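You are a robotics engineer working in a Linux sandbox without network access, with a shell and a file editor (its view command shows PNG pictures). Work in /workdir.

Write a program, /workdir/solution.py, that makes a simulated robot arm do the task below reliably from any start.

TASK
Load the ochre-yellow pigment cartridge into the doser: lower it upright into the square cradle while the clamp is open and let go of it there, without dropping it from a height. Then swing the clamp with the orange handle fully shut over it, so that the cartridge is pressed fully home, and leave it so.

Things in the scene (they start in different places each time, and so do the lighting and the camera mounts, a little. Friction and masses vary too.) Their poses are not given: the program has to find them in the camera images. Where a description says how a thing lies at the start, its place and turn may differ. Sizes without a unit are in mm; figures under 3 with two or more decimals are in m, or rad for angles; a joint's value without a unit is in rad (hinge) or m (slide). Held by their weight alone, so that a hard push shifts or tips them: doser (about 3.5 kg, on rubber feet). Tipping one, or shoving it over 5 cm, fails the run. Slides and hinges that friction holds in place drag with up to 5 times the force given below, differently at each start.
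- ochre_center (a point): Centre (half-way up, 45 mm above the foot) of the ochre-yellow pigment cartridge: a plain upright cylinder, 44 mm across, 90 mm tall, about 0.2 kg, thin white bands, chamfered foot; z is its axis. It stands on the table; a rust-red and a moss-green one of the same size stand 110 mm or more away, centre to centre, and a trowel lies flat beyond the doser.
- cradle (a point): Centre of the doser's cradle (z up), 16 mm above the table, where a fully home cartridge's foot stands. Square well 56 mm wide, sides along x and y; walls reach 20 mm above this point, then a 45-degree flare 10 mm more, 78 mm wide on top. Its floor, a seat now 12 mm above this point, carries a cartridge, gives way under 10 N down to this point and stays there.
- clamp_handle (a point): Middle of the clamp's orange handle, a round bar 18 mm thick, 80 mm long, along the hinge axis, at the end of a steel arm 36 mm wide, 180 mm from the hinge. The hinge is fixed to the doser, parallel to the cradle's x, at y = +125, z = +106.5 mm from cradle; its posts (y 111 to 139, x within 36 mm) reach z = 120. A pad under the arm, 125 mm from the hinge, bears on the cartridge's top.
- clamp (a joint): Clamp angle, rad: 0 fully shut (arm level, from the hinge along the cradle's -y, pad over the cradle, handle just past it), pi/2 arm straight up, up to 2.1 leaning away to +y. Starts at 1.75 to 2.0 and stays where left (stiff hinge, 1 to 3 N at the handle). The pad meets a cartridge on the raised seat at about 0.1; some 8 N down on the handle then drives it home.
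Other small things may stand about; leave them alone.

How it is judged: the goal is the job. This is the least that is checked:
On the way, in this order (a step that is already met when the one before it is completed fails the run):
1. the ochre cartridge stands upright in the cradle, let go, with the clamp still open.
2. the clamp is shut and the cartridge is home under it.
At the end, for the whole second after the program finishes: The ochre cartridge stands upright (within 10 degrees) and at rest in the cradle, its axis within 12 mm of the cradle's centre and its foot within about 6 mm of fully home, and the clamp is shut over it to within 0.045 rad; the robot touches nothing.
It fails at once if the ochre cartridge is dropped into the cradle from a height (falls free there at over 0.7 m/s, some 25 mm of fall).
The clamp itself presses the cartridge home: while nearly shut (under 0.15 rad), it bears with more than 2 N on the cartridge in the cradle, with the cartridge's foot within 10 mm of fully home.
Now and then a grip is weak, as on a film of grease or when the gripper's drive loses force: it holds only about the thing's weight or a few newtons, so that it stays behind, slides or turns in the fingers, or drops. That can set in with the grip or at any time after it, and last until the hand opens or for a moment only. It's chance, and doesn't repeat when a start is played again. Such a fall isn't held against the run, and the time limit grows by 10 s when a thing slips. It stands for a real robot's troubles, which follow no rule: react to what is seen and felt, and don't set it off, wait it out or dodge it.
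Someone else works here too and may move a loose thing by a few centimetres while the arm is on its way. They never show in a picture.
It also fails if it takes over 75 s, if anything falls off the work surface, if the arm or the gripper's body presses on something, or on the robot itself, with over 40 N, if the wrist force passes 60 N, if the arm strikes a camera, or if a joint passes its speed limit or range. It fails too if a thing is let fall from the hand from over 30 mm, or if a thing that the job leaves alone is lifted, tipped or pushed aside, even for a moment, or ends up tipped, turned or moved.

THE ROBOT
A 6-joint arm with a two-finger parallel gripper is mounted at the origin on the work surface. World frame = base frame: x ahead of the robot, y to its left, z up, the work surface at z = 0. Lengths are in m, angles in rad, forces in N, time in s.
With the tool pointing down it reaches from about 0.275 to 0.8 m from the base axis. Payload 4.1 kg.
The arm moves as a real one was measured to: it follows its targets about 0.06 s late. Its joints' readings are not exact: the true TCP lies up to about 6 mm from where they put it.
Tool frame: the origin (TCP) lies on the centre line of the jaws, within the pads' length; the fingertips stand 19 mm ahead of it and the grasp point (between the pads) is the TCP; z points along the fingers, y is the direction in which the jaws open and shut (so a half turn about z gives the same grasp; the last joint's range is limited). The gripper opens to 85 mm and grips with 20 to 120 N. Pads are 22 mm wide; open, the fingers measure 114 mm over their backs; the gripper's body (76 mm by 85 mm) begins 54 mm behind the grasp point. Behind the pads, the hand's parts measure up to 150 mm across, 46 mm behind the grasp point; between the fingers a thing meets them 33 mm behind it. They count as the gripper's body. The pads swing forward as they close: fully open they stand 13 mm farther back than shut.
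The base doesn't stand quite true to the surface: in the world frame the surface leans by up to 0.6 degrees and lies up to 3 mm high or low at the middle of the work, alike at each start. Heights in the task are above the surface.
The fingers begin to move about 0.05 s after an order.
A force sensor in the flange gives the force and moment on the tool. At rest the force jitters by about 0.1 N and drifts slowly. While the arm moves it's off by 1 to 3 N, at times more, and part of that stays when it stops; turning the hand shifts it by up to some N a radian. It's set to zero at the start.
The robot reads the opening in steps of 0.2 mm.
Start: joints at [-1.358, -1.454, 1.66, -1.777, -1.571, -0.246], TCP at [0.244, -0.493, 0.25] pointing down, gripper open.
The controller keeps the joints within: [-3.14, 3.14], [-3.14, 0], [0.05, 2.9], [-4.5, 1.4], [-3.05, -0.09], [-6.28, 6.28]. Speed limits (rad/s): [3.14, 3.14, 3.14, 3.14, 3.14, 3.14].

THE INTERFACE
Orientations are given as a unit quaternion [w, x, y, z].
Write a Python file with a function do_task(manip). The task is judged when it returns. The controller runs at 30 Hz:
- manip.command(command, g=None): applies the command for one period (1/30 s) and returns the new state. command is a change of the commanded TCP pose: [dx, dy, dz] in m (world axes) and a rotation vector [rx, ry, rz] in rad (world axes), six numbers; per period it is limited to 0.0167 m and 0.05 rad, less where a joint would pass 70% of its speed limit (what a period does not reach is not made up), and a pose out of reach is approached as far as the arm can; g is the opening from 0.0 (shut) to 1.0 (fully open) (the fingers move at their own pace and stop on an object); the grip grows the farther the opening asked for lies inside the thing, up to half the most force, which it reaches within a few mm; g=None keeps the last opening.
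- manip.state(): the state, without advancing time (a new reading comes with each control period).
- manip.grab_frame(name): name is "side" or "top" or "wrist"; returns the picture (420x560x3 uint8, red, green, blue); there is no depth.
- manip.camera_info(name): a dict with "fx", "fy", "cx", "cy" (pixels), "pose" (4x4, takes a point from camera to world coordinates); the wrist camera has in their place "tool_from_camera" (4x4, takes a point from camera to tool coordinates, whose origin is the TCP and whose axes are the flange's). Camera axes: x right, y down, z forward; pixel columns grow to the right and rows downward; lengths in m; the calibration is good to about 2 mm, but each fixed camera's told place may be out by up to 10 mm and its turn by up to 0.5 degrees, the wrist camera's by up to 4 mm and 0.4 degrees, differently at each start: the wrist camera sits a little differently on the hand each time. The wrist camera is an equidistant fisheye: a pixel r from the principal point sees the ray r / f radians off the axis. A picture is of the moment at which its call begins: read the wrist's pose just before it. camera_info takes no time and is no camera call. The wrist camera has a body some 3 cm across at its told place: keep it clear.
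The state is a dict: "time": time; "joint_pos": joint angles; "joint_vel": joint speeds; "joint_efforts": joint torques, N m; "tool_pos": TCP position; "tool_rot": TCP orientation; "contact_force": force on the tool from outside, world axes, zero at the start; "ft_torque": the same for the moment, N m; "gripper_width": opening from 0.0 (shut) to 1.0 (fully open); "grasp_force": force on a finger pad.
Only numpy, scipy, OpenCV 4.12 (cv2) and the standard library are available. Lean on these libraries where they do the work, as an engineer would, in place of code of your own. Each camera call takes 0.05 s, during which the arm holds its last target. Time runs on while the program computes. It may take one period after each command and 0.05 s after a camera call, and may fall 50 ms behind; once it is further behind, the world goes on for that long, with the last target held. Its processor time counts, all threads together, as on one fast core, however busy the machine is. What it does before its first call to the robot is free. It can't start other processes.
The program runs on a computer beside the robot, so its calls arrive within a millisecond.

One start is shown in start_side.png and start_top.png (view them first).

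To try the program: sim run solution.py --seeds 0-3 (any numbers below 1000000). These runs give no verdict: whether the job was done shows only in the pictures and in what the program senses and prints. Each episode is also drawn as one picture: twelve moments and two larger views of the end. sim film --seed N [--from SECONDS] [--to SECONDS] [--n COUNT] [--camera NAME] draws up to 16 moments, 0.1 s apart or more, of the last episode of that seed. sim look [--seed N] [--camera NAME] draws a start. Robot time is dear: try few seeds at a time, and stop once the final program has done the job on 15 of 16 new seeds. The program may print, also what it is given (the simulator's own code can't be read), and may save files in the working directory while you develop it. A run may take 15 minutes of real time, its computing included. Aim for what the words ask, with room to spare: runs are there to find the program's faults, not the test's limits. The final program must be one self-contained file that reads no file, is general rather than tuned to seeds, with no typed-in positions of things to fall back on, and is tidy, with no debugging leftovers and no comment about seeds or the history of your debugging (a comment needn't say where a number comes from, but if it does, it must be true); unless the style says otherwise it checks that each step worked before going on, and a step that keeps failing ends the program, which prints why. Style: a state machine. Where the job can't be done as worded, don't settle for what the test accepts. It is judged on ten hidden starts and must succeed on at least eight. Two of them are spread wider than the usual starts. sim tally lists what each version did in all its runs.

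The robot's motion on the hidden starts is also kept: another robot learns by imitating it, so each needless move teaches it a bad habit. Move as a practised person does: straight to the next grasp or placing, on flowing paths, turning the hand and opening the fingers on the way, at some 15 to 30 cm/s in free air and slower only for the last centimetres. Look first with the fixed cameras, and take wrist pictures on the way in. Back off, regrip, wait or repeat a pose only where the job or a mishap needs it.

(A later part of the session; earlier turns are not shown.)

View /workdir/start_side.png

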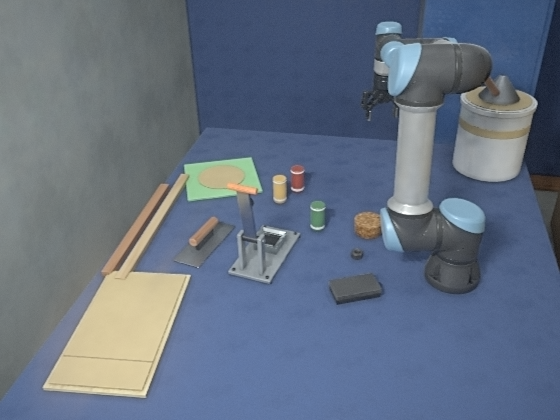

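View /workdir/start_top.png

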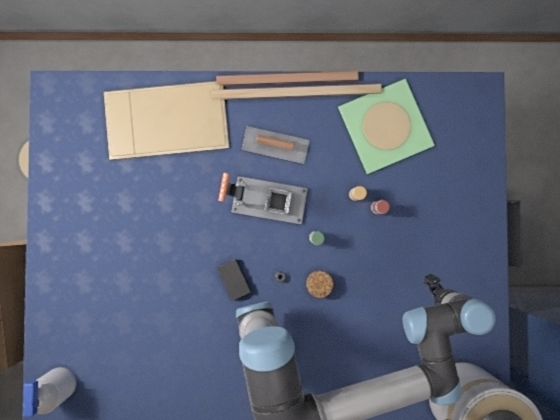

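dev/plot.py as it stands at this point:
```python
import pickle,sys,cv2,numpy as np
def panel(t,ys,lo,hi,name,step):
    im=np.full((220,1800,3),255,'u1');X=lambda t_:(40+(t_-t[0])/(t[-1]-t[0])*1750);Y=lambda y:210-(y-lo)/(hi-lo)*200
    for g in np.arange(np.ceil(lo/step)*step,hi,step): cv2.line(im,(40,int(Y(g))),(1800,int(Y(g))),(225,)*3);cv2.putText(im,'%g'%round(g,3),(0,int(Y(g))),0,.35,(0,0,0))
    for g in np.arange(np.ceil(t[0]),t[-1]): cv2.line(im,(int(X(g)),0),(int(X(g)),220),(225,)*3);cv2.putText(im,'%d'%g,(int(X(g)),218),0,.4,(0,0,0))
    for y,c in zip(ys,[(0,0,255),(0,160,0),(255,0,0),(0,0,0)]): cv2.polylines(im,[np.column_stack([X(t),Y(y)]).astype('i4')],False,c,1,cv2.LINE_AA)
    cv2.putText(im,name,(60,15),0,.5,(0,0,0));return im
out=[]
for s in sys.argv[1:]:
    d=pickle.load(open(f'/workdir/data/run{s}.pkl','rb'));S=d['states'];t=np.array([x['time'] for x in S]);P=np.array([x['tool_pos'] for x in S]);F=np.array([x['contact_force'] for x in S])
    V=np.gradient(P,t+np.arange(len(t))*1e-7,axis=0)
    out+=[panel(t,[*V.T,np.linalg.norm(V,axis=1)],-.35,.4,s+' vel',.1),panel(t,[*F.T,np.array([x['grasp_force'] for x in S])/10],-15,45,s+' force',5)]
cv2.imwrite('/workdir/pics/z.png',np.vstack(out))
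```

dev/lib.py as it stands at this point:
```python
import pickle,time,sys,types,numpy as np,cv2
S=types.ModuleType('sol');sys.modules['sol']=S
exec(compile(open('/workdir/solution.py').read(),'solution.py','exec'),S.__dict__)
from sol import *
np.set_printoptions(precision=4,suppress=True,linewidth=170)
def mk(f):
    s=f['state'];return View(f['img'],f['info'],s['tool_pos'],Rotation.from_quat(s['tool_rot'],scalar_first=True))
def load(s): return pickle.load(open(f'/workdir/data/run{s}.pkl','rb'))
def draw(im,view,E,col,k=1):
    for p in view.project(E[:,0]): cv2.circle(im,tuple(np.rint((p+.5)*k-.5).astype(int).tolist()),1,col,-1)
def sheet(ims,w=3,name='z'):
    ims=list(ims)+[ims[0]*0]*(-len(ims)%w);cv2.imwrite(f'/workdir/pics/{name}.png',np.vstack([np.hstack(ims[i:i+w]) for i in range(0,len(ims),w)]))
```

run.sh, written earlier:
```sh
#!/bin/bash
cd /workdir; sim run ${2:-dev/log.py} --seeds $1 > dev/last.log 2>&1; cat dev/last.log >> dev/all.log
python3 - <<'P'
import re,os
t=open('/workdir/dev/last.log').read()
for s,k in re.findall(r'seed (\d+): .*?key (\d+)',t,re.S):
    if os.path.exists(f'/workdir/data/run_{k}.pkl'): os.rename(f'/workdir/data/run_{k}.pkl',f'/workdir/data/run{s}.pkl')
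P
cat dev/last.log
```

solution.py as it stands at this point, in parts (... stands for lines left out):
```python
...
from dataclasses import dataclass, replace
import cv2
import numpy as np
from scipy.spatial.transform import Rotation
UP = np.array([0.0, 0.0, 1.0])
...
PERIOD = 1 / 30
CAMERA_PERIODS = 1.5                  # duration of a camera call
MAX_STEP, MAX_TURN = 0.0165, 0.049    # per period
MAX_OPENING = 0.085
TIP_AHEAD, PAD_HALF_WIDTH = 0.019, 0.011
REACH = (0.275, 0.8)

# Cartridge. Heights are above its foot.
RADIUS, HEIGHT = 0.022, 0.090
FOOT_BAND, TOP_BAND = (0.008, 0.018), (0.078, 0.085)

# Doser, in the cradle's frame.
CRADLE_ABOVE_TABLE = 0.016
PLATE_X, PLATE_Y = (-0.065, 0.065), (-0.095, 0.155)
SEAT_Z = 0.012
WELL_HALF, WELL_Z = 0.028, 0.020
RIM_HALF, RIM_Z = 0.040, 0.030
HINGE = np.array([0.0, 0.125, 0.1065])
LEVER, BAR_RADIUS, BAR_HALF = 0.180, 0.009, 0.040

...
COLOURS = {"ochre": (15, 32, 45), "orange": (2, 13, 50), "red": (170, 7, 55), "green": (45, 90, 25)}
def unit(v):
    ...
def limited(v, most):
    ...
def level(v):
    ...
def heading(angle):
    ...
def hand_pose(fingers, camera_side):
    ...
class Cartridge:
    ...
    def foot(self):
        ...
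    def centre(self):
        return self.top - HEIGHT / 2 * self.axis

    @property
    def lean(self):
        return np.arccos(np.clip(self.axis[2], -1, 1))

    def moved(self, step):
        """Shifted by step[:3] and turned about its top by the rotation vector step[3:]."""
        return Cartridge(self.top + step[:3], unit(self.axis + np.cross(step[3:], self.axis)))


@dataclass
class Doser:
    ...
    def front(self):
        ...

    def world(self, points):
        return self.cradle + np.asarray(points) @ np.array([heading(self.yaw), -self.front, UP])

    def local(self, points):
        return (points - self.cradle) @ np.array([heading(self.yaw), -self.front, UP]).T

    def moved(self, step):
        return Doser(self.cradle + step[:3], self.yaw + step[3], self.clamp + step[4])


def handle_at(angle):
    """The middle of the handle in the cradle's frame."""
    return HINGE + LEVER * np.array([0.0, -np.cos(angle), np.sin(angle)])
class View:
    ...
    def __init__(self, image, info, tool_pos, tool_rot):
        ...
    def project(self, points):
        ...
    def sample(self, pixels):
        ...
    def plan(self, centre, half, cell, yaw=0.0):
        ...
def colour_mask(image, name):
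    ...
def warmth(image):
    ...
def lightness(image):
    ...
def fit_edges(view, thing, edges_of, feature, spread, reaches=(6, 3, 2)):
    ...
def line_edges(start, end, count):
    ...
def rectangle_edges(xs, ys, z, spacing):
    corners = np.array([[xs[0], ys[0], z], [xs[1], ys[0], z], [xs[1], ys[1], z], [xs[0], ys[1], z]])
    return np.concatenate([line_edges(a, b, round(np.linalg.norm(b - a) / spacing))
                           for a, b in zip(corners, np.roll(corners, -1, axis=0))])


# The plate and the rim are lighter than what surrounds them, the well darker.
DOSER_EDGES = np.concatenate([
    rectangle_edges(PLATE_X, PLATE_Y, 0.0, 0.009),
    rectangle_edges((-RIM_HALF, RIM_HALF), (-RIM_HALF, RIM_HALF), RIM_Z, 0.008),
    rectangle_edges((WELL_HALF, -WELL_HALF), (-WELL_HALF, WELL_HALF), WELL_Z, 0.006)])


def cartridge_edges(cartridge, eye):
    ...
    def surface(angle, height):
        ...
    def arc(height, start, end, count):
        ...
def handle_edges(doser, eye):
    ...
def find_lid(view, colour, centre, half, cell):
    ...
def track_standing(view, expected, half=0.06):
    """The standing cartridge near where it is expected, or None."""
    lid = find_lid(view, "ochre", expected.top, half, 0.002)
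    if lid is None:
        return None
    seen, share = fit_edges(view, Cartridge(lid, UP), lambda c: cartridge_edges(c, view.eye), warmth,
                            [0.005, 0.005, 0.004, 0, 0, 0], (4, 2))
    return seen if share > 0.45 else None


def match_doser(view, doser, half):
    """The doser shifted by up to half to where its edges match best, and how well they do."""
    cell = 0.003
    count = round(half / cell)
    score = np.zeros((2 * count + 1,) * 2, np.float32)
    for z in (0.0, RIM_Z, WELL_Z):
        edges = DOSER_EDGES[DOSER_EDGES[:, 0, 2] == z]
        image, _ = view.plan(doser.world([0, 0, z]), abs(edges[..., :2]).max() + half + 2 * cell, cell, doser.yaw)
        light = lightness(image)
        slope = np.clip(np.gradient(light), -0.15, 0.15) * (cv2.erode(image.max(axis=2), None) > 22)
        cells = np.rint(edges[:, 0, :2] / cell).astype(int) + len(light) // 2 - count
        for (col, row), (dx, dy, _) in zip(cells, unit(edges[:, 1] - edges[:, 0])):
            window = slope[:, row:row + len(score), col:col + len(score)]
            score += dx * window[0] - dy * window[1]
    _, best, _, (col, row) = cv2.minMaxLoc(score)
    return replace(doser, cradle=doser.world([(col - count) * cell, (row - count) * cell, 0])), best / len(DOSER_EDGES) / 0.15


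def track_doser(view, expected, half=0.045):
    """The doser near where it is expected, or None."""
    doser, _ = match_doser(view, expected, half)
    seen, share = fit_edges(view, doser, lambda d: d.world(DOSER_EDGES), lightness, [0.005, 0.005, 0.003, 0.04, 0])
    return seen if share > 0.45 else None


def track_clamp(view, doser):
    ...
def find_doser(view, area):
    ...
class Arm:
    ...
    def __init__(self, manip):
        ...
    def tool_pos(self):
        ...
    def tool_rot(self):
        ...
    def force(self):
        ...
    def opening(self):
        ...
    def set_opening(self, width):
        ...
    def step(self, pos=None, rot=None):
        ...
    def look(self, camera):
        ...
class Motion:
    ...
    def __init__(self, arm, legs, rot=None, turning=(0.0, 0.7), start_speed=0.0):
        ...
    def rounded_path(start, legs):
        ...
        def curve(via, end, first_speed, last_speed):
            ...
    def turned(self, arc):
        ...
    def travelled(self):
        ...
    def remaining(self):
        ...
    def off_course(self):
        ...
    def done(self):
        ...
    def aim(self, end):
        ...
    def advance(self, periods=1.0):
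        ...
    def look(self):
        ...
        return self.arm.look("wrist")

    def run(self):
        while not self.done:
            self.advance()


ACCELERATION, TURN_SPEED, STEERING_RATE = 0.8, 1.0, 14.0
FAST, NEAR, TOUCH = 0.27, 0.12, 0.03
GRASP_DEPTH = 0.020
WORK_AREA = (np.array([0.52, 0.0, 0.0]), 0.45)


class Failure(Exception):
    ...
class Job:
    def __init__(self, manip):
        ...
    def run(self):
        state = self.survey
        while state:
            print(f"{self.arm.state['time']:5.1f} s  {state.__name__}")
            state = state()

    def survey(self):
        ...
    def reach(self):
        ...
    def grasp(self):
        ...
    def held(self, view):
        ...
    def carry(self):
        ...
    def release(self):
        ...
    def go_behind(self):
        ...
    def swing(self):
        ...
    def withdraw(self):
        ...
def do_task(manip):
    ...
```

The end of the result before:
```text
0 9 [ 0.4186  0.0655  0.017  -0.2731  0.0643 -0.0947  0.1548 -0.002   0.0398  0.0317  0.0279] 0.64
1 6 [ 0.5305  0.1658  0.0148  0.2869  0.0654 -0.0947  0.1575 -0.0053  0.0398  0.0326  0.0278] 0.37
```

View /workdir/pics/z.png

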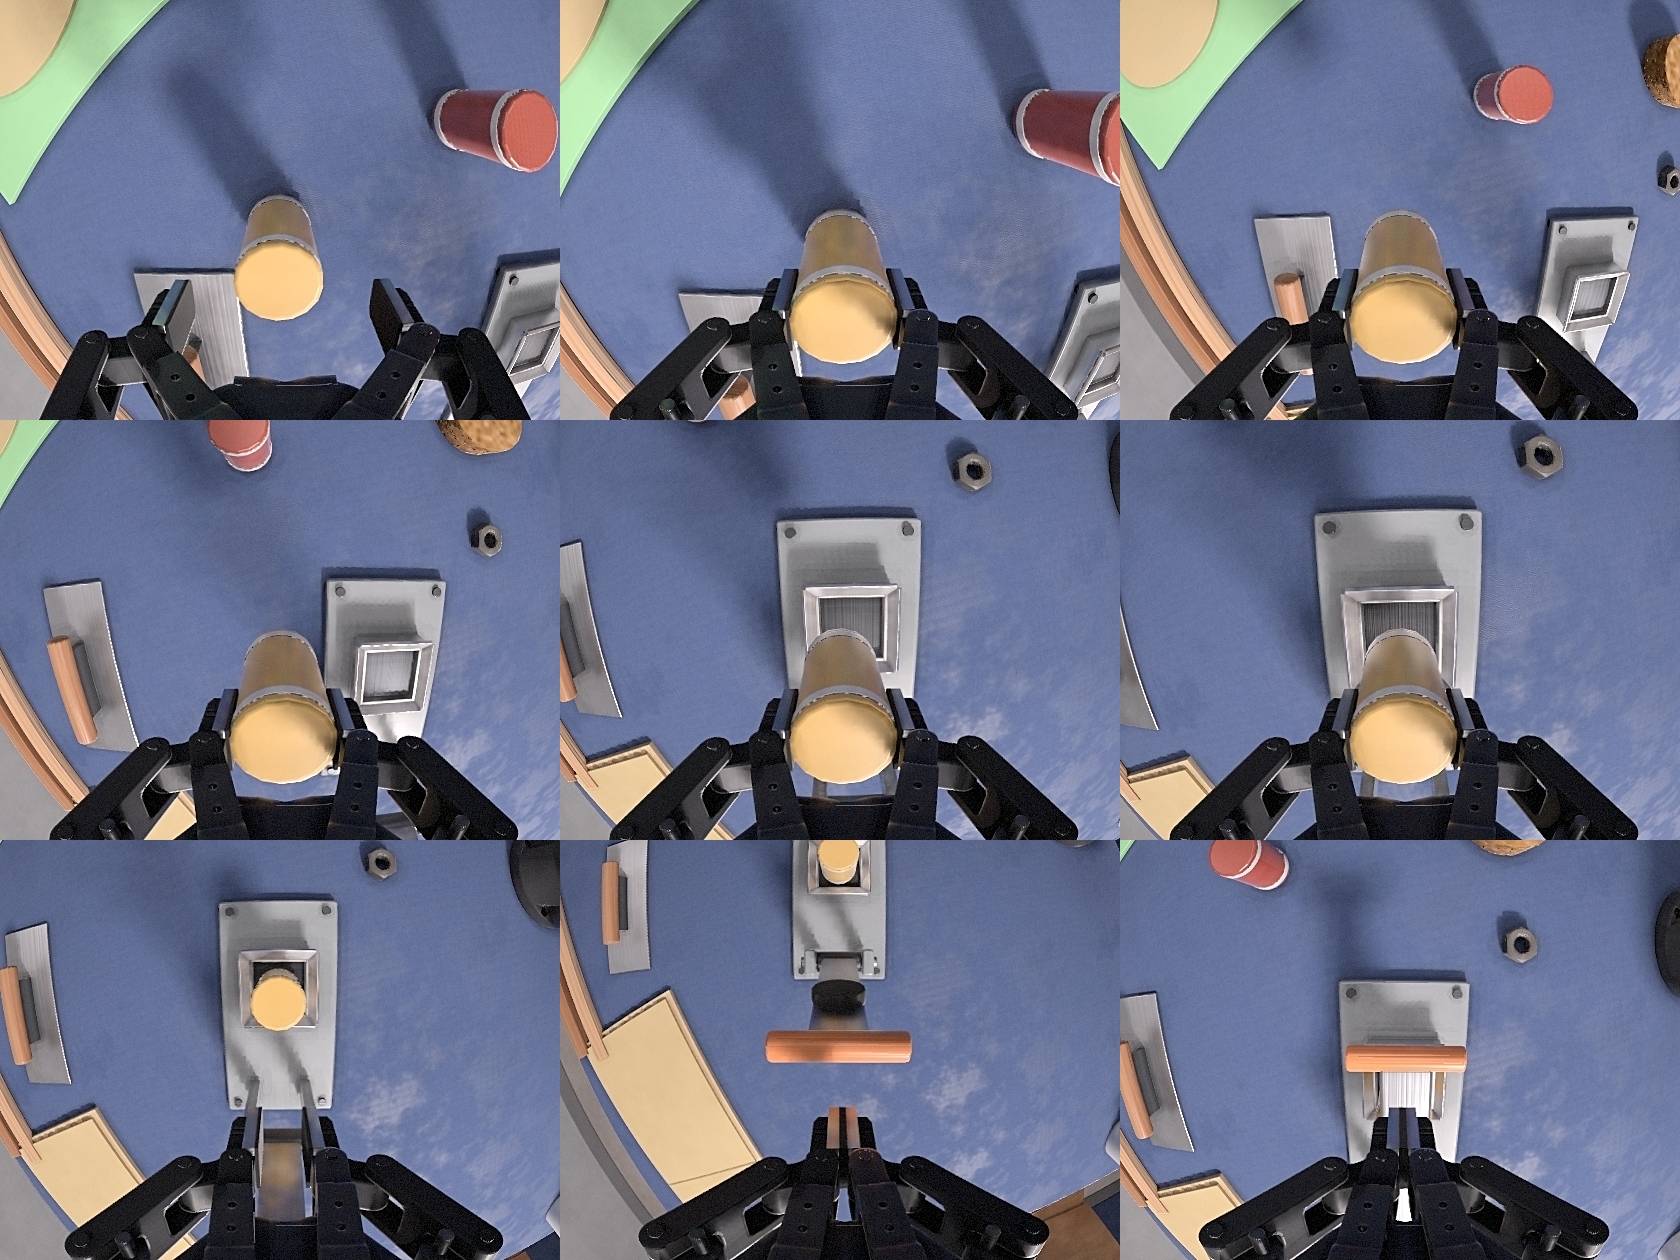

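```bash
cd /workdir; python3 - <<'E'
s=open('dev/p1.py').read()
s=s.replace("PLATE_X, PLATE_Y = (-0.065, 0.065), (-0.095, 0.155)","PLATE_X, PLATE_Y, PLATE_Z = (-0.065, 0.065), (-0.095, 0.155), -0.003")
s=s.replace("rectangle_edges(PLATE_X, PLATE_Y, 0.0, 0.009)","rectangle_edges(PLATE_X, PLATE_Y, PLATE_Z, 0.009)").replace("for z in (0.0, RIM_Z, WELL_Z)","for z in (PLATE_Z, RIM_Z, WELL_Z)")
s=s.replace('''def match_doser(''','''def track_held(view, held):
    """The cartridge in the fingers (tool frame), which may have slid or swung, or None."""
    expected = held.placed(view.tool_pos, view.tool_rot)
    lid = find_lid(view, "ochre", expected.top, 0.03, 0.002)
    if lid is None:
        return None
    slide = np.linalg.lstsq(np.column_stack([expected.axis, view.eye - lid]), lid - expected.top, rcond=None)[0][0]
    seen, share = fit_edges(view, replace(expected, top=expected.top + slide * expected.axis),
                            lambda c: cartridge_edges(c, view.eye), warmth, [0.004, 0.004, 0.004, 0.04, 0.04, 0], (8, 4, 2))
    print('   held share', round(share,2))
    back = view.tool_rot.inv()
    return seen.placed(-back.apply(view.tool_pos), back) if share > 0.4 else None


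def match_doser(''')
s=s.replace('''    def moved(self, step):
        """Shifted by step[:3]''','''    def placed(self, origin, rot):
        """The same cartridge seen from the frame in which its own frame has this pose."""
        return Cartridge(origin + rot.apply(self.top), rot.apply(self.axis))

    def moved(self, step):
        """Shifted by step[:3]''')
s=s.replace('''    return seen if share > 0.45 else None


def track_clamp''','''    print('   doser share', round(share,2), seen.cradle.round(4), round(seen.yaw,3))
    return seen if share > 0.4 else None


def track_clamp''')
open('dev/p1.py','w').write(s)
s=open('dev/p2.py').read()
s=s[:s.index('ACCELERATION, TURN_SPEED, STEERING_RATE =')]
open('dev/p2.py','w').write(s)
E
cat > dev/p3.py <<'E'
ACCELERATION, TURN_SPEED, STEERING_RATE = 0.8, 1.0, 14.0
FAST, NEAR, TOUCH = 0.27, 0.14, 0.025
GRASP_DEPTH = 0.020
WORK_AREA = (np.array([0.52, 0.0, 0.0]), 0.45)


def pushing_point(angle):
    """Where the TCP is, in the cradle's frame, while the shut fingertips push the handle."""
    rolled = 0.0125 - BAR_RADIUS * angle
    around = np.clip(rolled / BAR_RADIUS, 0, np.pi / 2)
    return handle_at(angle) + [0, PAD_HALF_WIDTH + BAR_RADIUS * np.cos(around),
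                               TIP_AHEAD + BAR_RADIUS * np.sin(around) + min(rolled, 0)]


class Failure(Exception):
    pass


class Job:
    def __init__(self, manip):
        self.arm = Arm(manip)

    def run(self):
        state = self.survey
        while state:
            print(f"{self.arm.state['time']:5.1f} s  {state.__name__}")
            state = state()

    def survey(self):
        view = self.arm.look("top")
        self.doser = find_doser(view, WORK_AREA)
        ochre, *others = [find_lid(view, c, WORK_AREA[0] + HEIGHT * UP, WORK_AREA[1], 0.003) for c in ("ochre", "red", "green")]
        self.cartridge = Cartridge(ochre, UP)
        self.others = [o for o in others if o is not None]
        print('  ',self.doser.cradle.round(3),round(self.doser.clamp,2), ochre, others)
        return self.reach

    def reach(self):
        arm = self.arm
        top = self.cartridge.top
        arm.set_opening(MAX_OPENING)
        motion = Motion(arm, [(top + 0.10 * UP, FAST, 0.07), (top - GRASP_DEPTH * UP, 0.16, 0)], hand_pose(-UP, self.doser.front))
        marks = [0.17, 0.11, 0.065, 0.03]
        while not motion.done:
            if marks and motion.remaining < marks[0]:
                marks.pop(0)
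                seen = track_standing(motion.look(), Cartridge(level(self.cartridge.top) + HEIGHT * UP, UP))
                print('   seen', seen and seen.top.round(4))
                if seen:
                    self.cartridge = seen
                    motion.aim(level(seen.top) + (HEIGHT - GRASP_DEPTH) * UP)
            else:
                motion.advance()
        return self.grasp

    def grasp(self):
        arm = self.arm
        arm.set_opening(0.03)
        for _ in range(20):
            arm.step()
            if arm.state["grasp_force"] > 40:
                break
        return self.carry

    def carry(self):
        arm = self.arm
        held = Cartridge(np.array([0, 0, -GRASP_DEPTH]), -UP)
        end = lambda: self.doser.world([0, 0, SEAT_Z]) - arm.rot.apply(held.foot) - 0.008 * UP
        e = end()
        line = np.linspace(level(arm.pos), level(e), 30)
        blocked = any(np.linalg.norm(line - level(o), axis=1).min() < 0.07 for o in self.others)
        z = arm.pos[2] + (0.115 if blocked else 0.075)
        motion = Motion(arm, [(level(arm.pos) + z * UP, FAST, 0.06), (level(e) + z * UP, FAST, 0.07), (e + 0.026 * UP, NEAR, 0), (e + 0.014 * UP, 0.08, 0), (e, TOUCH, 0)])
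        last = -0.1
        while not motion.done:
            if motion.time - last > 0.3 and motion.remaining > 0.04:
                last = motion.time
                view = motion.look()
                seen = track_held(view, held)
                print('   held', round(arm.state['time'],2), seen and (seen.top.round(4), seen.axis.round(3)))
                held = seen or held
                if np.linalg.norm(level(view.tool_pos - self.doser.cradle)) < 0.16:
                    self.doser = track_doser(view, self.doser) or self.doser
                motion.aim(end())
            else:
                motion.advance()
            if arm.opening < 0.036:
                print("DROPPED")
                for _ in range(15): arm.step()
                arm.look("wrist")
                return None
            if motion.remaining > 0.014:
                base = arm.force
            elif (arm.force - base)[2] > 3.5:
                break
        print('   touch', (arm.tool_pos - end() - 0.008*UP).round(4), arm.tool_pos[2].round(4), (arm.force - base).round(1))
        return self.release

    def release(self):
        arm = self.arm
        arm.set_opening(0.07)
        p = arm.tool_pos
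        for _ in range(15):
            arm.step(p)
            if arm.opening > 0.05:
                break
        return self.go_behind

    def go_behind(self):
        arm = self.arm
        d = self.doser
        h = handle_at(d.clamp)
        end = lambda: self.doser.world(pushing_point(self.doser.clamp) + [0, 0.012, 0])
        motion = Motion(arm, [(arm.pos + 0.09 * UP, FAST, 0.05), (d.world(h + [0, -0.06, 0.06]), FAST, 0.05), (d.world(h + [0, 0.04, 0.06]), FAST, 0.03), (end(), NEAR, 0)],
                        hand_pose(-UP, d.front))
        marks = [0.3, 0.085]
        while not motion.done:
            if arm.pos[2] > 0.16:
                arm.set_opening(0)
            if marks and motion.remaining < marks[0]:
                marks.pop(0)
                view = motion.look()
                self.doser = track_doser(view, self.doser) or self.doser
                if len(marks) < 1:
                    seen = track_clamp(view, self.doser)
                    print('   clamp', seen and (seen.cradle.round(4), round(seen.clamp,3)))
                    self.doser = seen or self.doser
                else:
                    seen = track_standing(view, Cartridge(self.doser.world([0,0,SEAT_Z+HEIGHT]), UP), 0.02)
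                    print('   loaded', seen and self.doser.local(seen.top).round(4))
                motion.aim(end())
            else:
                motion.advance()
        return self.swing

    def swing(self):
        arm, d = self.arm, self.doser
        base = arm.force
        legs = [(d.world(pushing_point(d.clamp - 0.02)), 0.06, 0.003)]
        legs += [(d.world(pushing_point(a)), 0.18, 0.004) for a in np.linspace(d.clamp - 0.06, 0.13, 40)]
        shut = d.world(pushing_point(0))
        legs += [(shut + 0.008 * UP, 0.04, 0.001), (shut - 0.012 * UP, TOUCH, 0)]
        motion = Motion(arm, legs)
        give = 0.0
        while not motion.done:
            motion.advance()
            push = arm.force - base
            outward = unit(d.world(handle_at(np.arctan2(d.local(arm.pos)[2] - HINGE[2] - 0.025, HINGE[1] + 0.015 - d.local(arm.pos)[1]))) - d.world(HINGE))
            radial = push @ outward
            if motion.remaining > 0.03:
                give = np.clip(give + 0.0008 * PERIOD * (radial - np.clip(radial, -1, 3)), -0.008, 0.003)
            motion.wanted_shift = give * outward
            height = arm.tool_pos[2] - shut[2]
            if height > 0.008:
                drag = push[2]
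            if np.linalg.norm(push) > 35 or push[2] > drag + 7:
                break
        print('   pressed', round(height,4), 'drag', round(drag,1), 'give', round(give,4))
        return self.withdraw

    def withdraw(self):
        arm = self.arm
        arm.step(arm.tool_pos)
        Motion(arm, [(arm.pos + 0.06 * UP, FAST, 0)]).run()
        view = arm.look("wrist")
        track_doser(view, self.doser)
        seen = track_clamp(view, replace(self.doser, clamp=0.0))
        print('   final', seen and round(seen.clamp,3))


def do_task(manip):
    Job(manip).run()
E
cat dev/p[123].py > solution.py; time dev/run.sh 0-7; python3 dev/plot.py 0 1 2 3
```

View /workdir/pics/z.png

```text
seed 0: ran (12.32 s, 0.07 s of it while the program computed)
  peaks (forces smoothed over 0.04 s; joint_speed as a share of its limit): {'wrist_N': 26.01, 'joint_speed': 0.38}
  printed:
    key 44241268
      0.0 s  survey
       [0.426 0.063 0.016] 1.78 [ 0.64  -0.156  0.09 ] [array([ 0.493, -0.192,  0.09 ]), array([ 0.523, -0.348,  0.09 ])]
      0.0 s  reach
       seen [ 0.6367 -0.149   0.0935]
       seen [ 0.6372 -0.1502  0.0944]
       seen [ 0.6373 -0.1505  0.094 ]
       seen [ 0.6374 -0.1503  0.0928]
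      3.0 s  grasp
      3.3 s  carry
       held share 0.69
       held 3.59 (array([-0.0002,  0.0023, -0.0214]), array([ 0.006,  0.012, -1.   ]))
       held share 0.71
       held 3.91 (array([-0.0002,  0.0022, -0.0216]), array([ 0.005,  0.013, -1.   ]))
       held share 0.73
       held 4.22 (array([-0.0002,  0.0021, -0.0216]), array([ 0.005,  0.013, -1.   ]))
       held share 0.71
       held 4.54 (array([-0.0002,  0.0021, -0.0217]), array([ 0.006,  0.015, -1.   ]))
       doser share 0.59 [0.4174 0.0653 0.0174] -0.265
       held share 0.69
       held 4.86 (array([-0.0004,  0.0019, -0.0211]), array([ 0.005,  0.009, -1.   ]))
       doser share 0.66 [0.4182 0.066  0.0162] -0.273
       touch [-0.0001  0.      0.0019] 0.099 [-2.8  1.7 10.5]
      5.4 s  release
      5.5 s  go_behind
       doser share 0.72 [0.4188 0.0661 0.0153] -0.27
       loaded [-0.0004 -0.0004  0.1058]
       doser share 0.71 [0.4204 0.0648 0.0152] -0.269
       clamp (array([0.4207, 0.065 , 0.0153]), np.float64(1.789))
      7.6 s  swing
       pressed -0.0023 drag 9.7 give 0.0013
     10.4 s  withdraw
       doser share 0.66 [0.4176 0.0658 0.0148] -0.27
       final -0.016
seed 1: ran (12.11 s, 0.07 s of it while the program computed)
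  peaks (forces smoothed over 0.04 s; joint_speed as a share of its limit): {'wrist_N': 27.52, 'joint_speed': 0.27}
  printed:
    key 41997106
      0.0 s  survey
       [0.523 0.176 0.016] 1.85 [ 0.451 -0.075  0.09 ] [array([ 0.499, -0.294,  0.09 ]), array([ 0.574, -0.183,  0.09 ])]
      0.0 s  reach
       seen [ 0.4607 -0.086   0.0936]
       seen [ 0.4615 -0.0868  0.0939]
       seen [ 0.4618 -0.0867  0.0927]
       seen [ 0.4618 -0.0865  0.0919]
      2.8 s  grasp
      3.1 s  carry
       held share 0.74
       held 3.39 (array([ 0.0005, -0.0019, -0.0218]), array([ 0.   , -0.004, -1.   ]))
       held share 0.68
       held 3.71 (array([ 0.0006, -0.002 , -0.022 ]), array([ 0.006, -0.001, -1.   ]))
       held share 0.66
       held 4.03 (array([ 0.0001, -0.002 , -0.0209]), array([ 0.009, -0.007, -1.   ]))
       doser share 0.31 [0.5286 0.1667 0.0157] 0.286
       held share 0.77
       held 4.34 (array([-0.0004, -0.0021, -0.0201]), array([ 0.007, -0.017, -1.   ]))
       doser share 0.41 [0.5292 0.1665 0.0159] 0.292
       touch [-0.0001  0.      0.0019] 0.0997 [-2.8 -0.  10.8]
      5.1 s  release
      5.2 s  go_behind
       doser share 0.75 [0.5302 0.1665 0.0157] 0.291
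       loaded [-0.0007  0.0003  0.1049]
       doser share 0.69 [0.5318 0.1661 0.0155] 0.291
       clamp (array([0.5318, 0.1666, 0.0156]), np.float64(1.871))
      7.3 s  swing
       pressed -0.0022 drag 8.7 give 0.0012
     10.2 s  withdraw
       doser share 0.56 [0.5293 0.1657 0.0153] 0.291
       final -0.024
seed 2: ran (11.72 s, 0.07 s of it while the program computed)
  peaks (forces smoothed over 0.04 s; joint_speed as a share of its limit): {'wrist_N': 29.66, 'joint_speed': 0.38}; upsets: ['ochre was moved 19 mm at 1.9 s']
  printed:
    key 43491332
      0.0 s  survey
       [0.528 0.096 0.016] 1.88 [ 0.592 -0.162  0.09 ] [array([ 0.514, -0.333,  0.09 ]), array([ 0.484, -0.189,  0.09 ])]
      0.0 s  reach
       seen [ 0.5838 -0.1558  0.0924]
       seen [ 0.6004 -0.1654  0.092 ]
       seen [ 0.6009 -0.1664  0.0917]
       seen [ 0.6011 -0.1662  0.0908]
      2.8 s  grasp
      3.2 s  carry
       held share 0.68
       held 3.46 (array([ 0.0004,  0.0011, -0.0208]), array([ 0.007,  0.003, -1.   ]))
       held share 0.66
       held 3.77 (array([ 0.0008,  0.0012, -0.0214]), array([ 0.007,  0.004, -1.   ]))
       held share 0.73
       held 4.09 (array([ 0.0002,  0.001 , -0.0202]), array([ 0.005, -0.001, -1.   ]))
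       doser share 0.13 [0.5536 0.0921 0.0169] -0.23
       held share 0.71
       held 4.41 (array([ 0.0001,  0.001 , -0.02  ]), array([ 0.005,  0.007, -1.   ]))
       doser share 0.29 [0.5001 0.1054 0.016 ] -0.239
       held share 0.61
       held 4.72 (array([ 0.0001,  0.001 , -0.0202]), array([ 0.003, -0.001, -1.   ]))
       doser share 0.62 [0.5146 0.1013 0.014 ] -0.234
       touch [ 0.0014 -0.0006  0.0037] 0.0994 [-0.2 -1.2 10. ]
      5.1 s  release
      5.2 s  go_behind
       doser share 0.67 [0.5146 0.1016 0.0139] -0.228
       loaded [0.0016 0.0012 0.1042]
       doser share 0.45 [0.5245 0.1431 0.012 ] -0.227
       clamp (array([0.526 , 0.1428, 0.0121]), np.float64(1.626))
      7.3 s  swing
       pressed 0.0012 drag 8.3 give 0.0012
      9.8 s  withdraw
       doser share 0.59 [0.5142 0.1008 0.0121] -0.228
       final None
seed 3: ran (11.94 s, 0.07 s of it while the program computed)
  peaks (forces smoothed over 0.04 s; joint_speed as a share of its limit): {'wrist_N': 31.65, 'joint_speed': 0.42}; upsets: ['ochre was moved 25 mm at 0.6 s']
  printed:
    key 44747761
      0.0 s  survey
       [0.517 0.049 0.016] 2.0 [ 0.4   -0.297  0.09 ] [array([ 0.64 , -0.267,  0.09 ]), array([ 0.415, -0.201,  0.09 ])]
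      0.0 s  reach
       seen [ 0.3865 -0.264   0.0944]
       seen [ 0.387  -0.2656  0.0957]
       seen [ 0.3873 -0.266   0.0951]
       seen [ 0.3873 -0.2658  0.0938]
      2.0 s  grasp
      2.4 s  carry
       held share 0.66
       held 2.62 (array([ 0.0004,  0.0005, -0.023 ]), array([ 0.012,  0.001, -1.   ]))
       held share 0.69
       held 2.94 (array([-0.    ,  0.0007, -0.022 ]), array([ 0.007,  0.004, -1.   ]))
       held share 0.74
       held 3.26 (array([ 0.0003,  0.0007, -0.0227]), array([ 0.01 ,  0.003, -1.   ]))
       held share 0.71
       held 3.58 (array([-0.0004,  0.0009, -0.0212]), array([ 0.005,  0.007, -1.   ]))
       held share 0.69
       held 3.89 (array([-0.0005,  0.0009, -0.0212]), array([ 0.005, -0.003, -1.   ]))
       doser share 0.29 [0.5131 0.0627 0.0157] 0.066
       held share 0.55
       held 4.21 (array([-0.0002,  0.0008, -0.0219]), array([ 0.004, -0.005, -1.   ]))
       doser share 0.58 [0.5142 0.0617 0.0154] 0.059
       touch [-0.0001 -0.0002  0.0043] 0.0999 [-2.5 -0.   9.8]
      4.8 s  release
      4.9 s  go_behind
       doser share 0.69 [0.5147 0.0614 0.015 ] 0.069
       loaded [0.0006 0.0014 0.104 ]
       doser share 0.52 [0.5164 0.0612 0.014 ] 0.068
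       clamp (array([0.5151, 0.0614, 0.014 ]), np.float64(2.003))
      7.0 s  swing
       pressed -0.0012 drag 10.3 give 0.0007
     10.0 s  withdraw
       doser share 0.61 [0.5137 0.0604 0.0137] 0.068
       final None
seed 4: ran (11.57 s, 0.06 s of it while the program computed)
  peaks (forces smoothed over 0.04 s; joint_speed as a share of its limit): {'wrist_N': 28.74, 'joint_speed': 0.4}
  printed:
    key 42184844
      0.0 s  survey
       [ 0.592 -0.042  0.016] 1.97 [ 0.436 -0.081  0.09 ] [array([ 0.538, -0.3  ,  0.09 ]), array([ 0.592, -0.237,  0.09 ])]
      0.0 s  reach
       seen [ 0.4422 -0.08    0.0912]
       seen [ 0.443  -0.0805  0.0911]
       seen [ 0.4436 -0.0805  0.09  ]
       seen [ 0.4438 -0.0804  0.0892]
      2.7 s  grasp
      3.1 s  carry
       held share 0.69
       held 3.34 (array([-0.    ,  0.0008, -0.0178]), array([ 0.009,  0.007, -1.   ]))
       doser share 0.4 [ 0.597  -0.037   0.0144] -0.23
       held share 0.69
       held 3.66 (array([-0.0001,  0.0009, -0.0181]), array([ 0.005,  0.007, -1.   ]))
       doser share 0.57 [ 0.5982 -0.0367  0.013 ] -0.236
       held share 0.71
       held 3.98 (array([-0.0002,  0.0009, -0.0174]), array([ 0.008,  0.012, -1.   ]))
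       doser share 0.56 [ 0.5991 -0.0378  0.0117] -0.226
       touch [-0.0001  0.      0.0023] 0.0986 [-1.9  0.9 10.3]
      4.6 s  release
      4.7 s  go_behind
       doser share 0.73 [ 0.5994 -0.0382  0.0103] -0.228
       loaded [-0.0011  0.0008  0.1058]
       doser share 0.66 [ 0.6012 -0.0393  0.0093] -0.227
       clamp (array([ 0.6004, -0.039 ,  0.0093]), np.float64(1.999))
      6.8 s  swing
       pressed 0.003 drag 9.2 give -0.0011
      9.6 s  withdraw
       doser share 0.55 [ 0.598  -0.0384  0.0083] -0.23
       final 0.042
seed 5: ran (11.97 s, 0.07 s of it while the program computed)
  peaks (forces smoothed over 0.04 s; joint_speed as a share of its limit): {'wrist_N': 33.91, 'joint_speed': 0.32}
  printed:
    key 43199520
      0.0 s  survey
       [ 0.507 -0.009  0.016] 1.81 [ 0.673 -0.111  0.09 ] [array([ 0.436, -0.195,  0.09 ]), array([ 0.532, -0.339,  0.09 ])]
      0.0 s  reach
       seen [ 0.6742 -0.1086  0.0914]
       seen [ 0.6748 -0.1093  0.0917]
       seen [ 0.6751 -0.1094  0.091 ]
       seen [ 0.6754 -0.1092  0.0903]
      3.1 s  grasp
      3.5 s  carry
       held share 0.71
       held 3.78 (array([-0.    ,  0.0016, -0.0195]), array([ 0.003,  0.008, -1.   ]))
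       held share 0.74
       held 4.1 (array([-0.0003,  0.0017, -0.0188]), array([ 0.003,  0.009, -1.   ]))
       held share 0.71
       held 4.42 (array([-0.0002,  0.0018, -0.0188]), array([ 0.003,  0.011, -1.   ]))
       doser share 0.55 [ 0.5047 -0.0095  0.0143] -0.117
       held share 0.68
       held 4.73 (array([-0.0006,  0.0019, -0.0182]), array([ 0.001,  0.001, -1.   ]))
       doser share 0.57 [ 0.5047 -0.0089  0.0116] -0.112
       touch [-0.0003  0.      0.0034] 0.0988 [0.3 0.5 3.5]
      5.2 s  release
      5.3 s  go_behind
       doser share 0.63 [ 0.5047 -0.0085  0.0118] -0.112
       loaded [ 0.0002 -0.0004  0.1079]
       doser share 0.64 [ 0.5049 -0.0093  0.0119] -0.113
       clamp (array([ 0.505 , -0.009 ,  0.0119]), np.float64(1.823))
      7.3 s  swing
       pressed 0.0004 drag 8.5 give -0.0025
     10.0 s  withdraw
       doser share 0.59 [ 0.5042 -0.0086  0.0108] -0.113
       final 0.038
seed 6: ran (12.01 s, 0.06 s of it while the program computed)
  peaks (forces smoothed over 0.04 s; joint_speed as a share of its limit): {'wrist_N': 29.31, 'joint_speed': 0.34}
  printed:
    key 45739640
      0.0 s  survey
       [0.476 0.101 0.016] 1.79 [ 0.589 -0.21   0.09 ] [array([ 0.517, -0.303,  0.09 ]), array([ 0.49 , -0.228,  0.09 ])]
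      0.0 s  reach
       seen [ 0.591  -0.1998  0.0942]
       seen [ 0.5914 -0.2014  0.0952]
       seen [ 0.5918 -0.2017  0.0946]
       seen [ 0.5918 -0.2016  0.0939]
      2.7 s  grasp
      3.0 s  carry
       held share 0.71
       held 3.31 (array([ 0.    ,  0.0018, -0.0224]), array([ 0.005, -0.   , -1.   ]))
       held share 0.73
       held 3.62 (array([ 0.0004,  0.0022, -0.0233]), array([ 0.003,  0.006, -1.   ]))
       held share 0.73
       held 3.94 (array([ 0.001 ,  0.0024, -0.0245]), array([ 0.011,  0.006, -1.   ]))
       held share 0.53
       held 4.26 (array([ 0.0002,  0.0021, -0.0226]), array([ 0.004,  0.003, -1.   ]))
       doser share 0.27 [0.4742 0.1119 0.0174] -0.048
       held share 0.61
       held 4.58 (array([-0.0005,  0.0019, -0.0216]), array([ 0.007,  0.009, -1.   ]))
       doser share 0.37 [0.4753 0.1122 0.0171] -0.056
       touch [-0.      0.0003  0.0084] 0.1048 [-0.2  7.6  8.8]
      5.0 s  release
      5.2 s  go_behind
       doser share 0.65 [0.4759 0.1117 0.0178] -0.054
       loaded [ 0.0004 -0.004   0.1067]
       doser share 0.61 [0.4773 0.111  0.0177] -0.055
       clamp (array([0.4773, 0.1112, 0.0178]), np.float64(1.781))
      7.2 s  swing
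       pressed -0.0047 drag 8.0 give 0.0004
     10.1 s  withdraw
       doser share 0.61 [0.4751 0.1114 0.0173] -0.055
       final 0.029
seed 7: ran (11.91 s, 0.06 s of it while the program computed)
  peaks (forces smoothed over 0.04 s; joint_speed as a share of its limit): {'wrist_N': 28.09, 'joint_speed': 0.4}
  printed:
    key 41575210
      0.0 s  survey
       [0.51  0.066 0.016] 1.9 [ 0.496 -0.243  0.09 ] [array([ 0.574, -0.243,  0.09 ]), array([ 0.409, -0.195,  0.09 ])]
      0.0 s  reach
       seen [ 0.4951 -0.2364  0.093 ]
       seen [ 0.4958 -0.2377  0.0936]
       seen [ 0.4963 -0.238   0.0928]
       seen [ 0.4964 -0.2379  0.092 ]
      2.3 s  grasp
      2.7 s  carry
       held share 0.68
       held 2.98 (array([-0.0003, -0.0004, -0.0199]), array([ 0.008, -0.003, -1.   ]))
       held share 0.68
       held 3.29 (array([ 0.0006, -0.0005, -0.0219]), array([ 0.012, -0.005, -1.   ]))
       held share 0.66
       held 3.61 (array([-0.0003, -0.0005, -0.0197]), array([ 0.008, -0.002, -1.   ]))
       held share 0.63
       held 3.92 (array([ 0.0001, -0.0006, -0.0202]), array([-0.002,  0.017, -1.   ]))
       doser share 0.15 [0.4993 0.0192 0.0142] -0.145
       held share 0.61
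       held 4.24 (array([-0.0002, -0.0005, -0.0199]), array([ 0.007,  0.002, -1.   ]))
       doser share 0.48 [0.5087 0.0736 0.0158] -0.15
       touch [-0.0001 -0.0001  0.0022] 0.1001 [-1.6  0.4  9.2]
      4.8 s  release
      4.9 s  go_behind
       doser share 0.69 [0.5093 0.074  0.0154] -0.14
       loaded [-0.0009 -0.0008  0.107 ]
       doser share 0.6 [0.5108 0.0735 0.0147] -0.139
       clamp (array([0.5111, 0.0737, 0.0147]), np.float64(1.903))
      7.0 s  swing
       pressed -0.0019 drag 6.8 give 0.0001
     10.0 s  withdraw
       doser share 0.56 [0.5078 0.0732 0.0139] -0.143
       final -0.005
seed 0 drawn, picture: /workdir/pics/film_24_0.png
seed 1 drawn, picture: /workdir/pics/film_24_1.png
seed 2 drawn, picture: /workdir/pics/film_24_2.png
seed 3 drawn, picture: /workdir/pics/film_24_3.png
seed 4 drawn, picture: /workdir/pics/film_24_4.png
seed 5 drawn, picture: /workdir/pics/film_24_5.png
seed 6 drawn, picture: /workdir/pics/film_24_6.png
seed 7 drawn, picture: /workdir/pics/film_24_7.png
8 run

real	0m44.970s
user	0m0.057s
sys	0m0.020s
```

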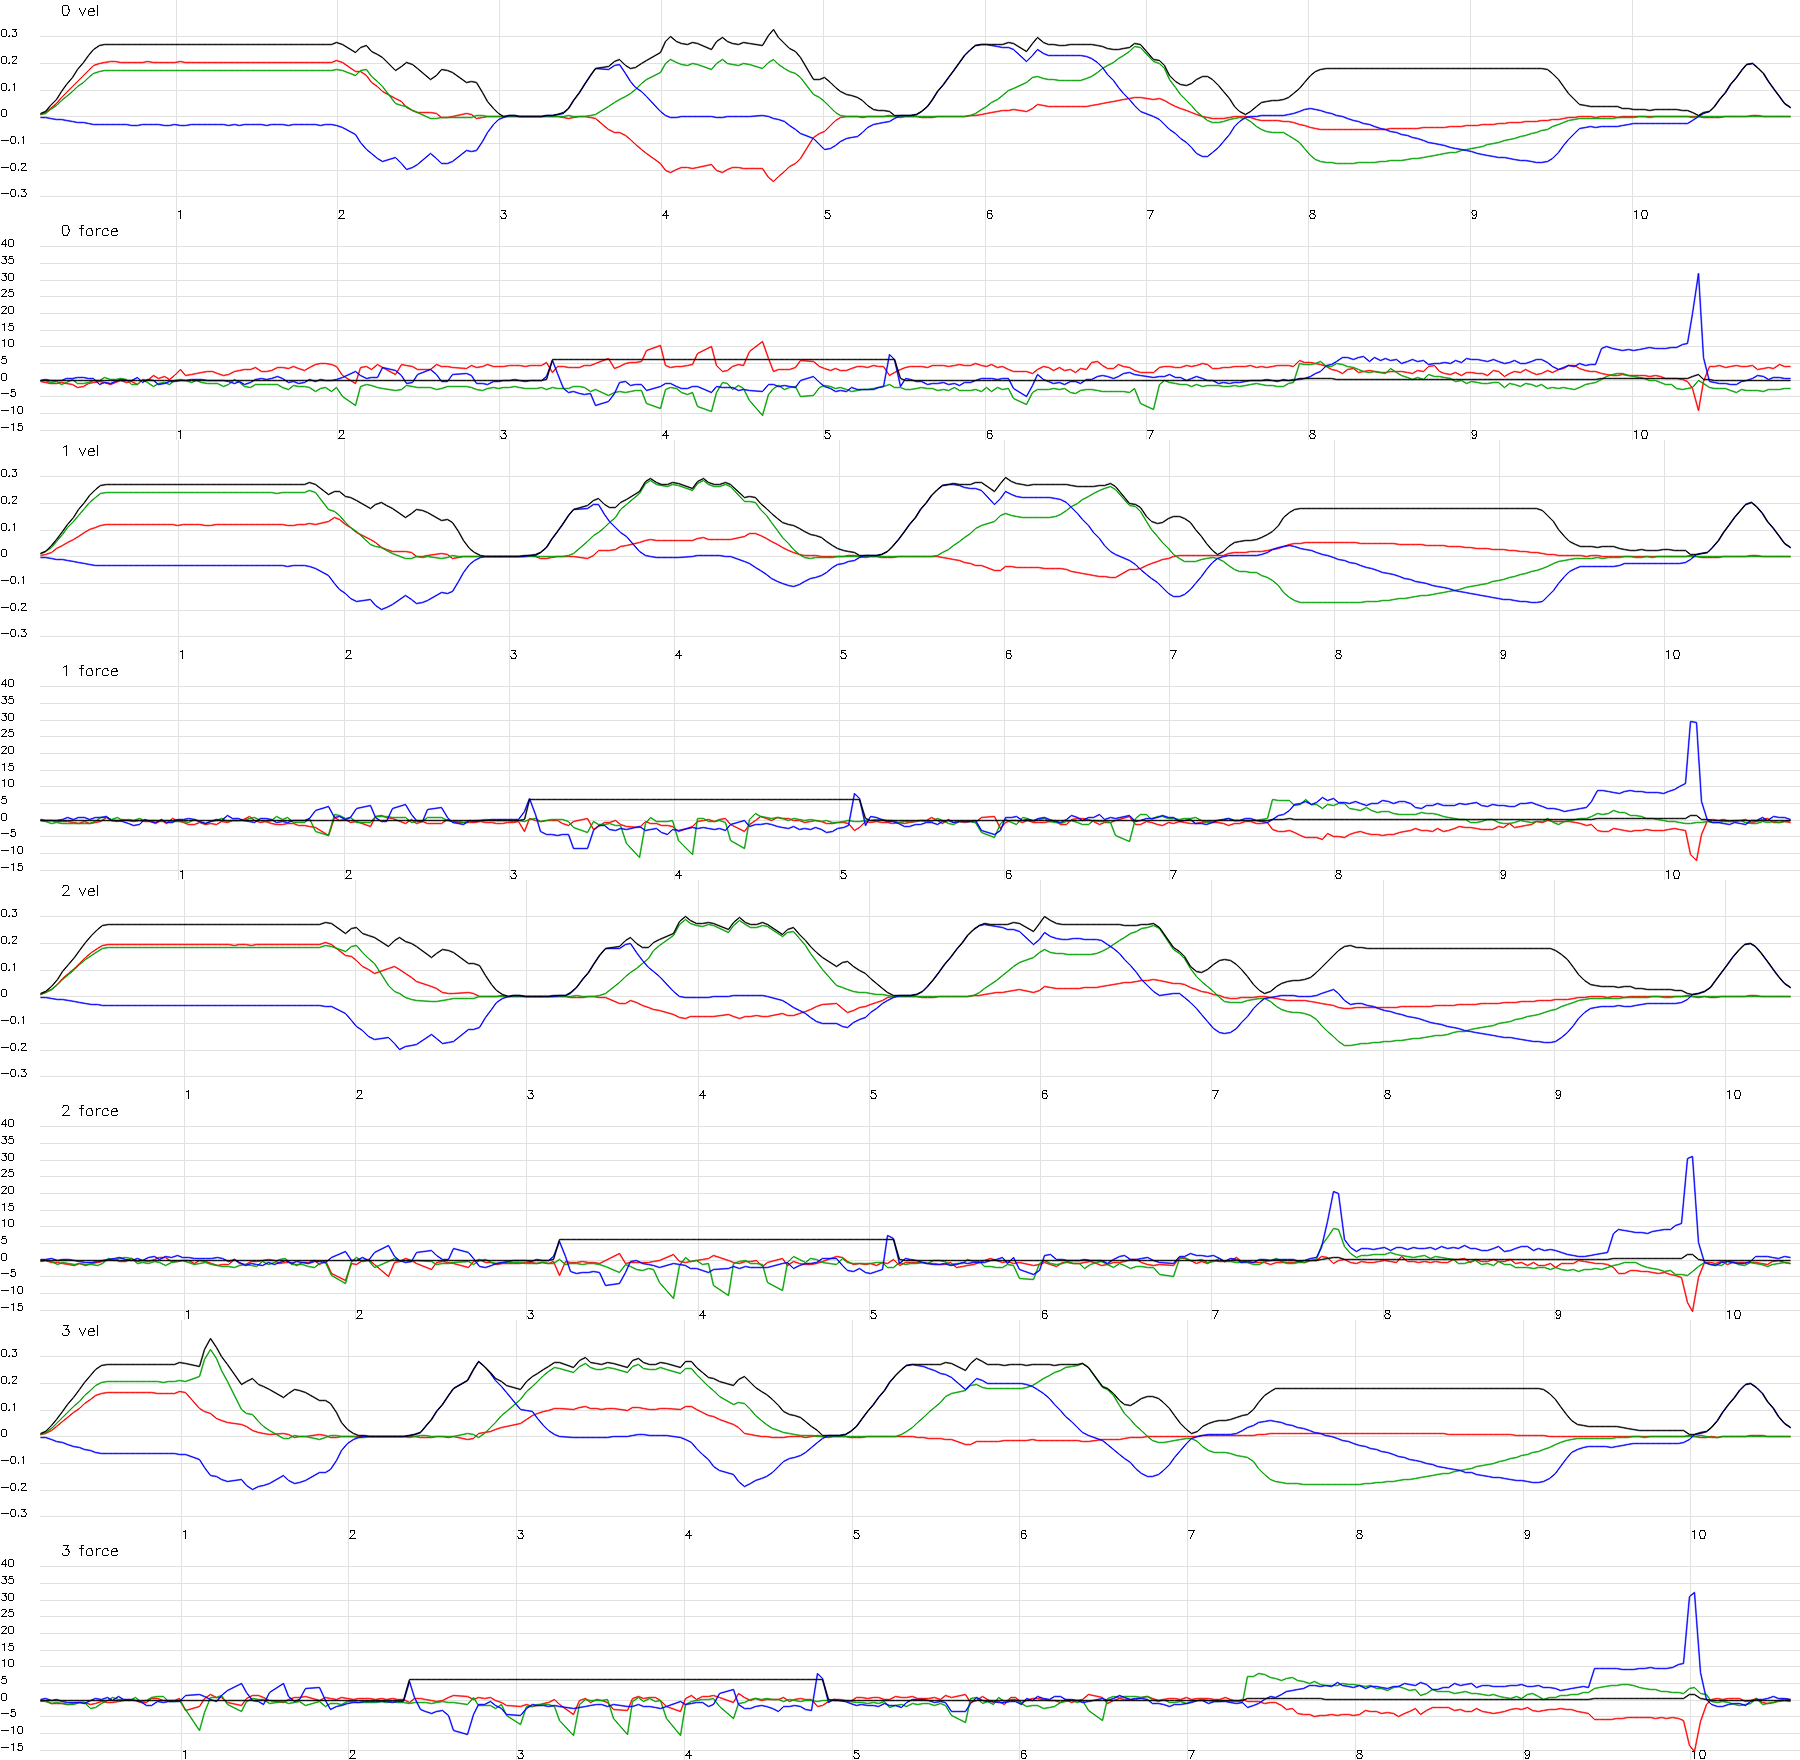

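```bash
cd /workdir/dev; cat > v.py <<'E'
from lib import *
ims=[]
for s,idx in ((2,(-6,-5,-4,-2,-1)),(3,(-1,)),(6,(-5,-4)),(1,(-4,))):
    F=load(s)['frames'];V=[mk(f) for f in F];D=track_doser(V[-3],find_doser(V[0],WORK_AREA))
    for i in idx:
        im=V[i].image[...,::-1].copy();draw(im,V[i],D.world(S.DOSER_EDGES)[::2],(0,255,0));ims.append(im)
sheet(ims)
E
python3 v.py >/dev/null; python3 cal.py 0 1 3 4 5 6 7 | grep -v share
```

View /workdir/pics/z.png

```text
0 5 [ 0.4181  0.0643  0.02   -0.2693  0.0642 -0.0938  0.1557 -0.0052  0.0392  0.0299  0.0277] 0.59
1 3 [ 0.5305  0.166   0.0152  0.2865  0.0655 -0.0939  0.1585 -0.0062  0.0396  0.0326  0.0277] 0.47
3 3 [ 0.5146  0.0613  0.0175  0.0612  0.0643 -0.0954  0.1549 -0.0033  0.0396  0.0285  0.0278] 0.61
4 7 [ 0.5995 -0.0378  0.0111 -0.2329  0.0653 -0.093   0.1574 -0.0064  0.0396  0.03    0.0278] 0.7
5 10 [ 0.5045 -0.0106  0.0159 -0.112   0.0645 -0.0938  0.1566 -0.0051  0.0397  0.0297  0.0276] 0.43
6 2 [ 0.4765  0.1111  0.0175 -0.0592  0.0646 -0.0946  0.155  -0.0008  0.0401  0.0323  0.0277] 0.42
7 3 [ 0.5093  0.0739  0.0113 -0.1473  0.0644 -0.095   0.1548  0.0029  0.04    0.0354  0.028 ] 0.52
```

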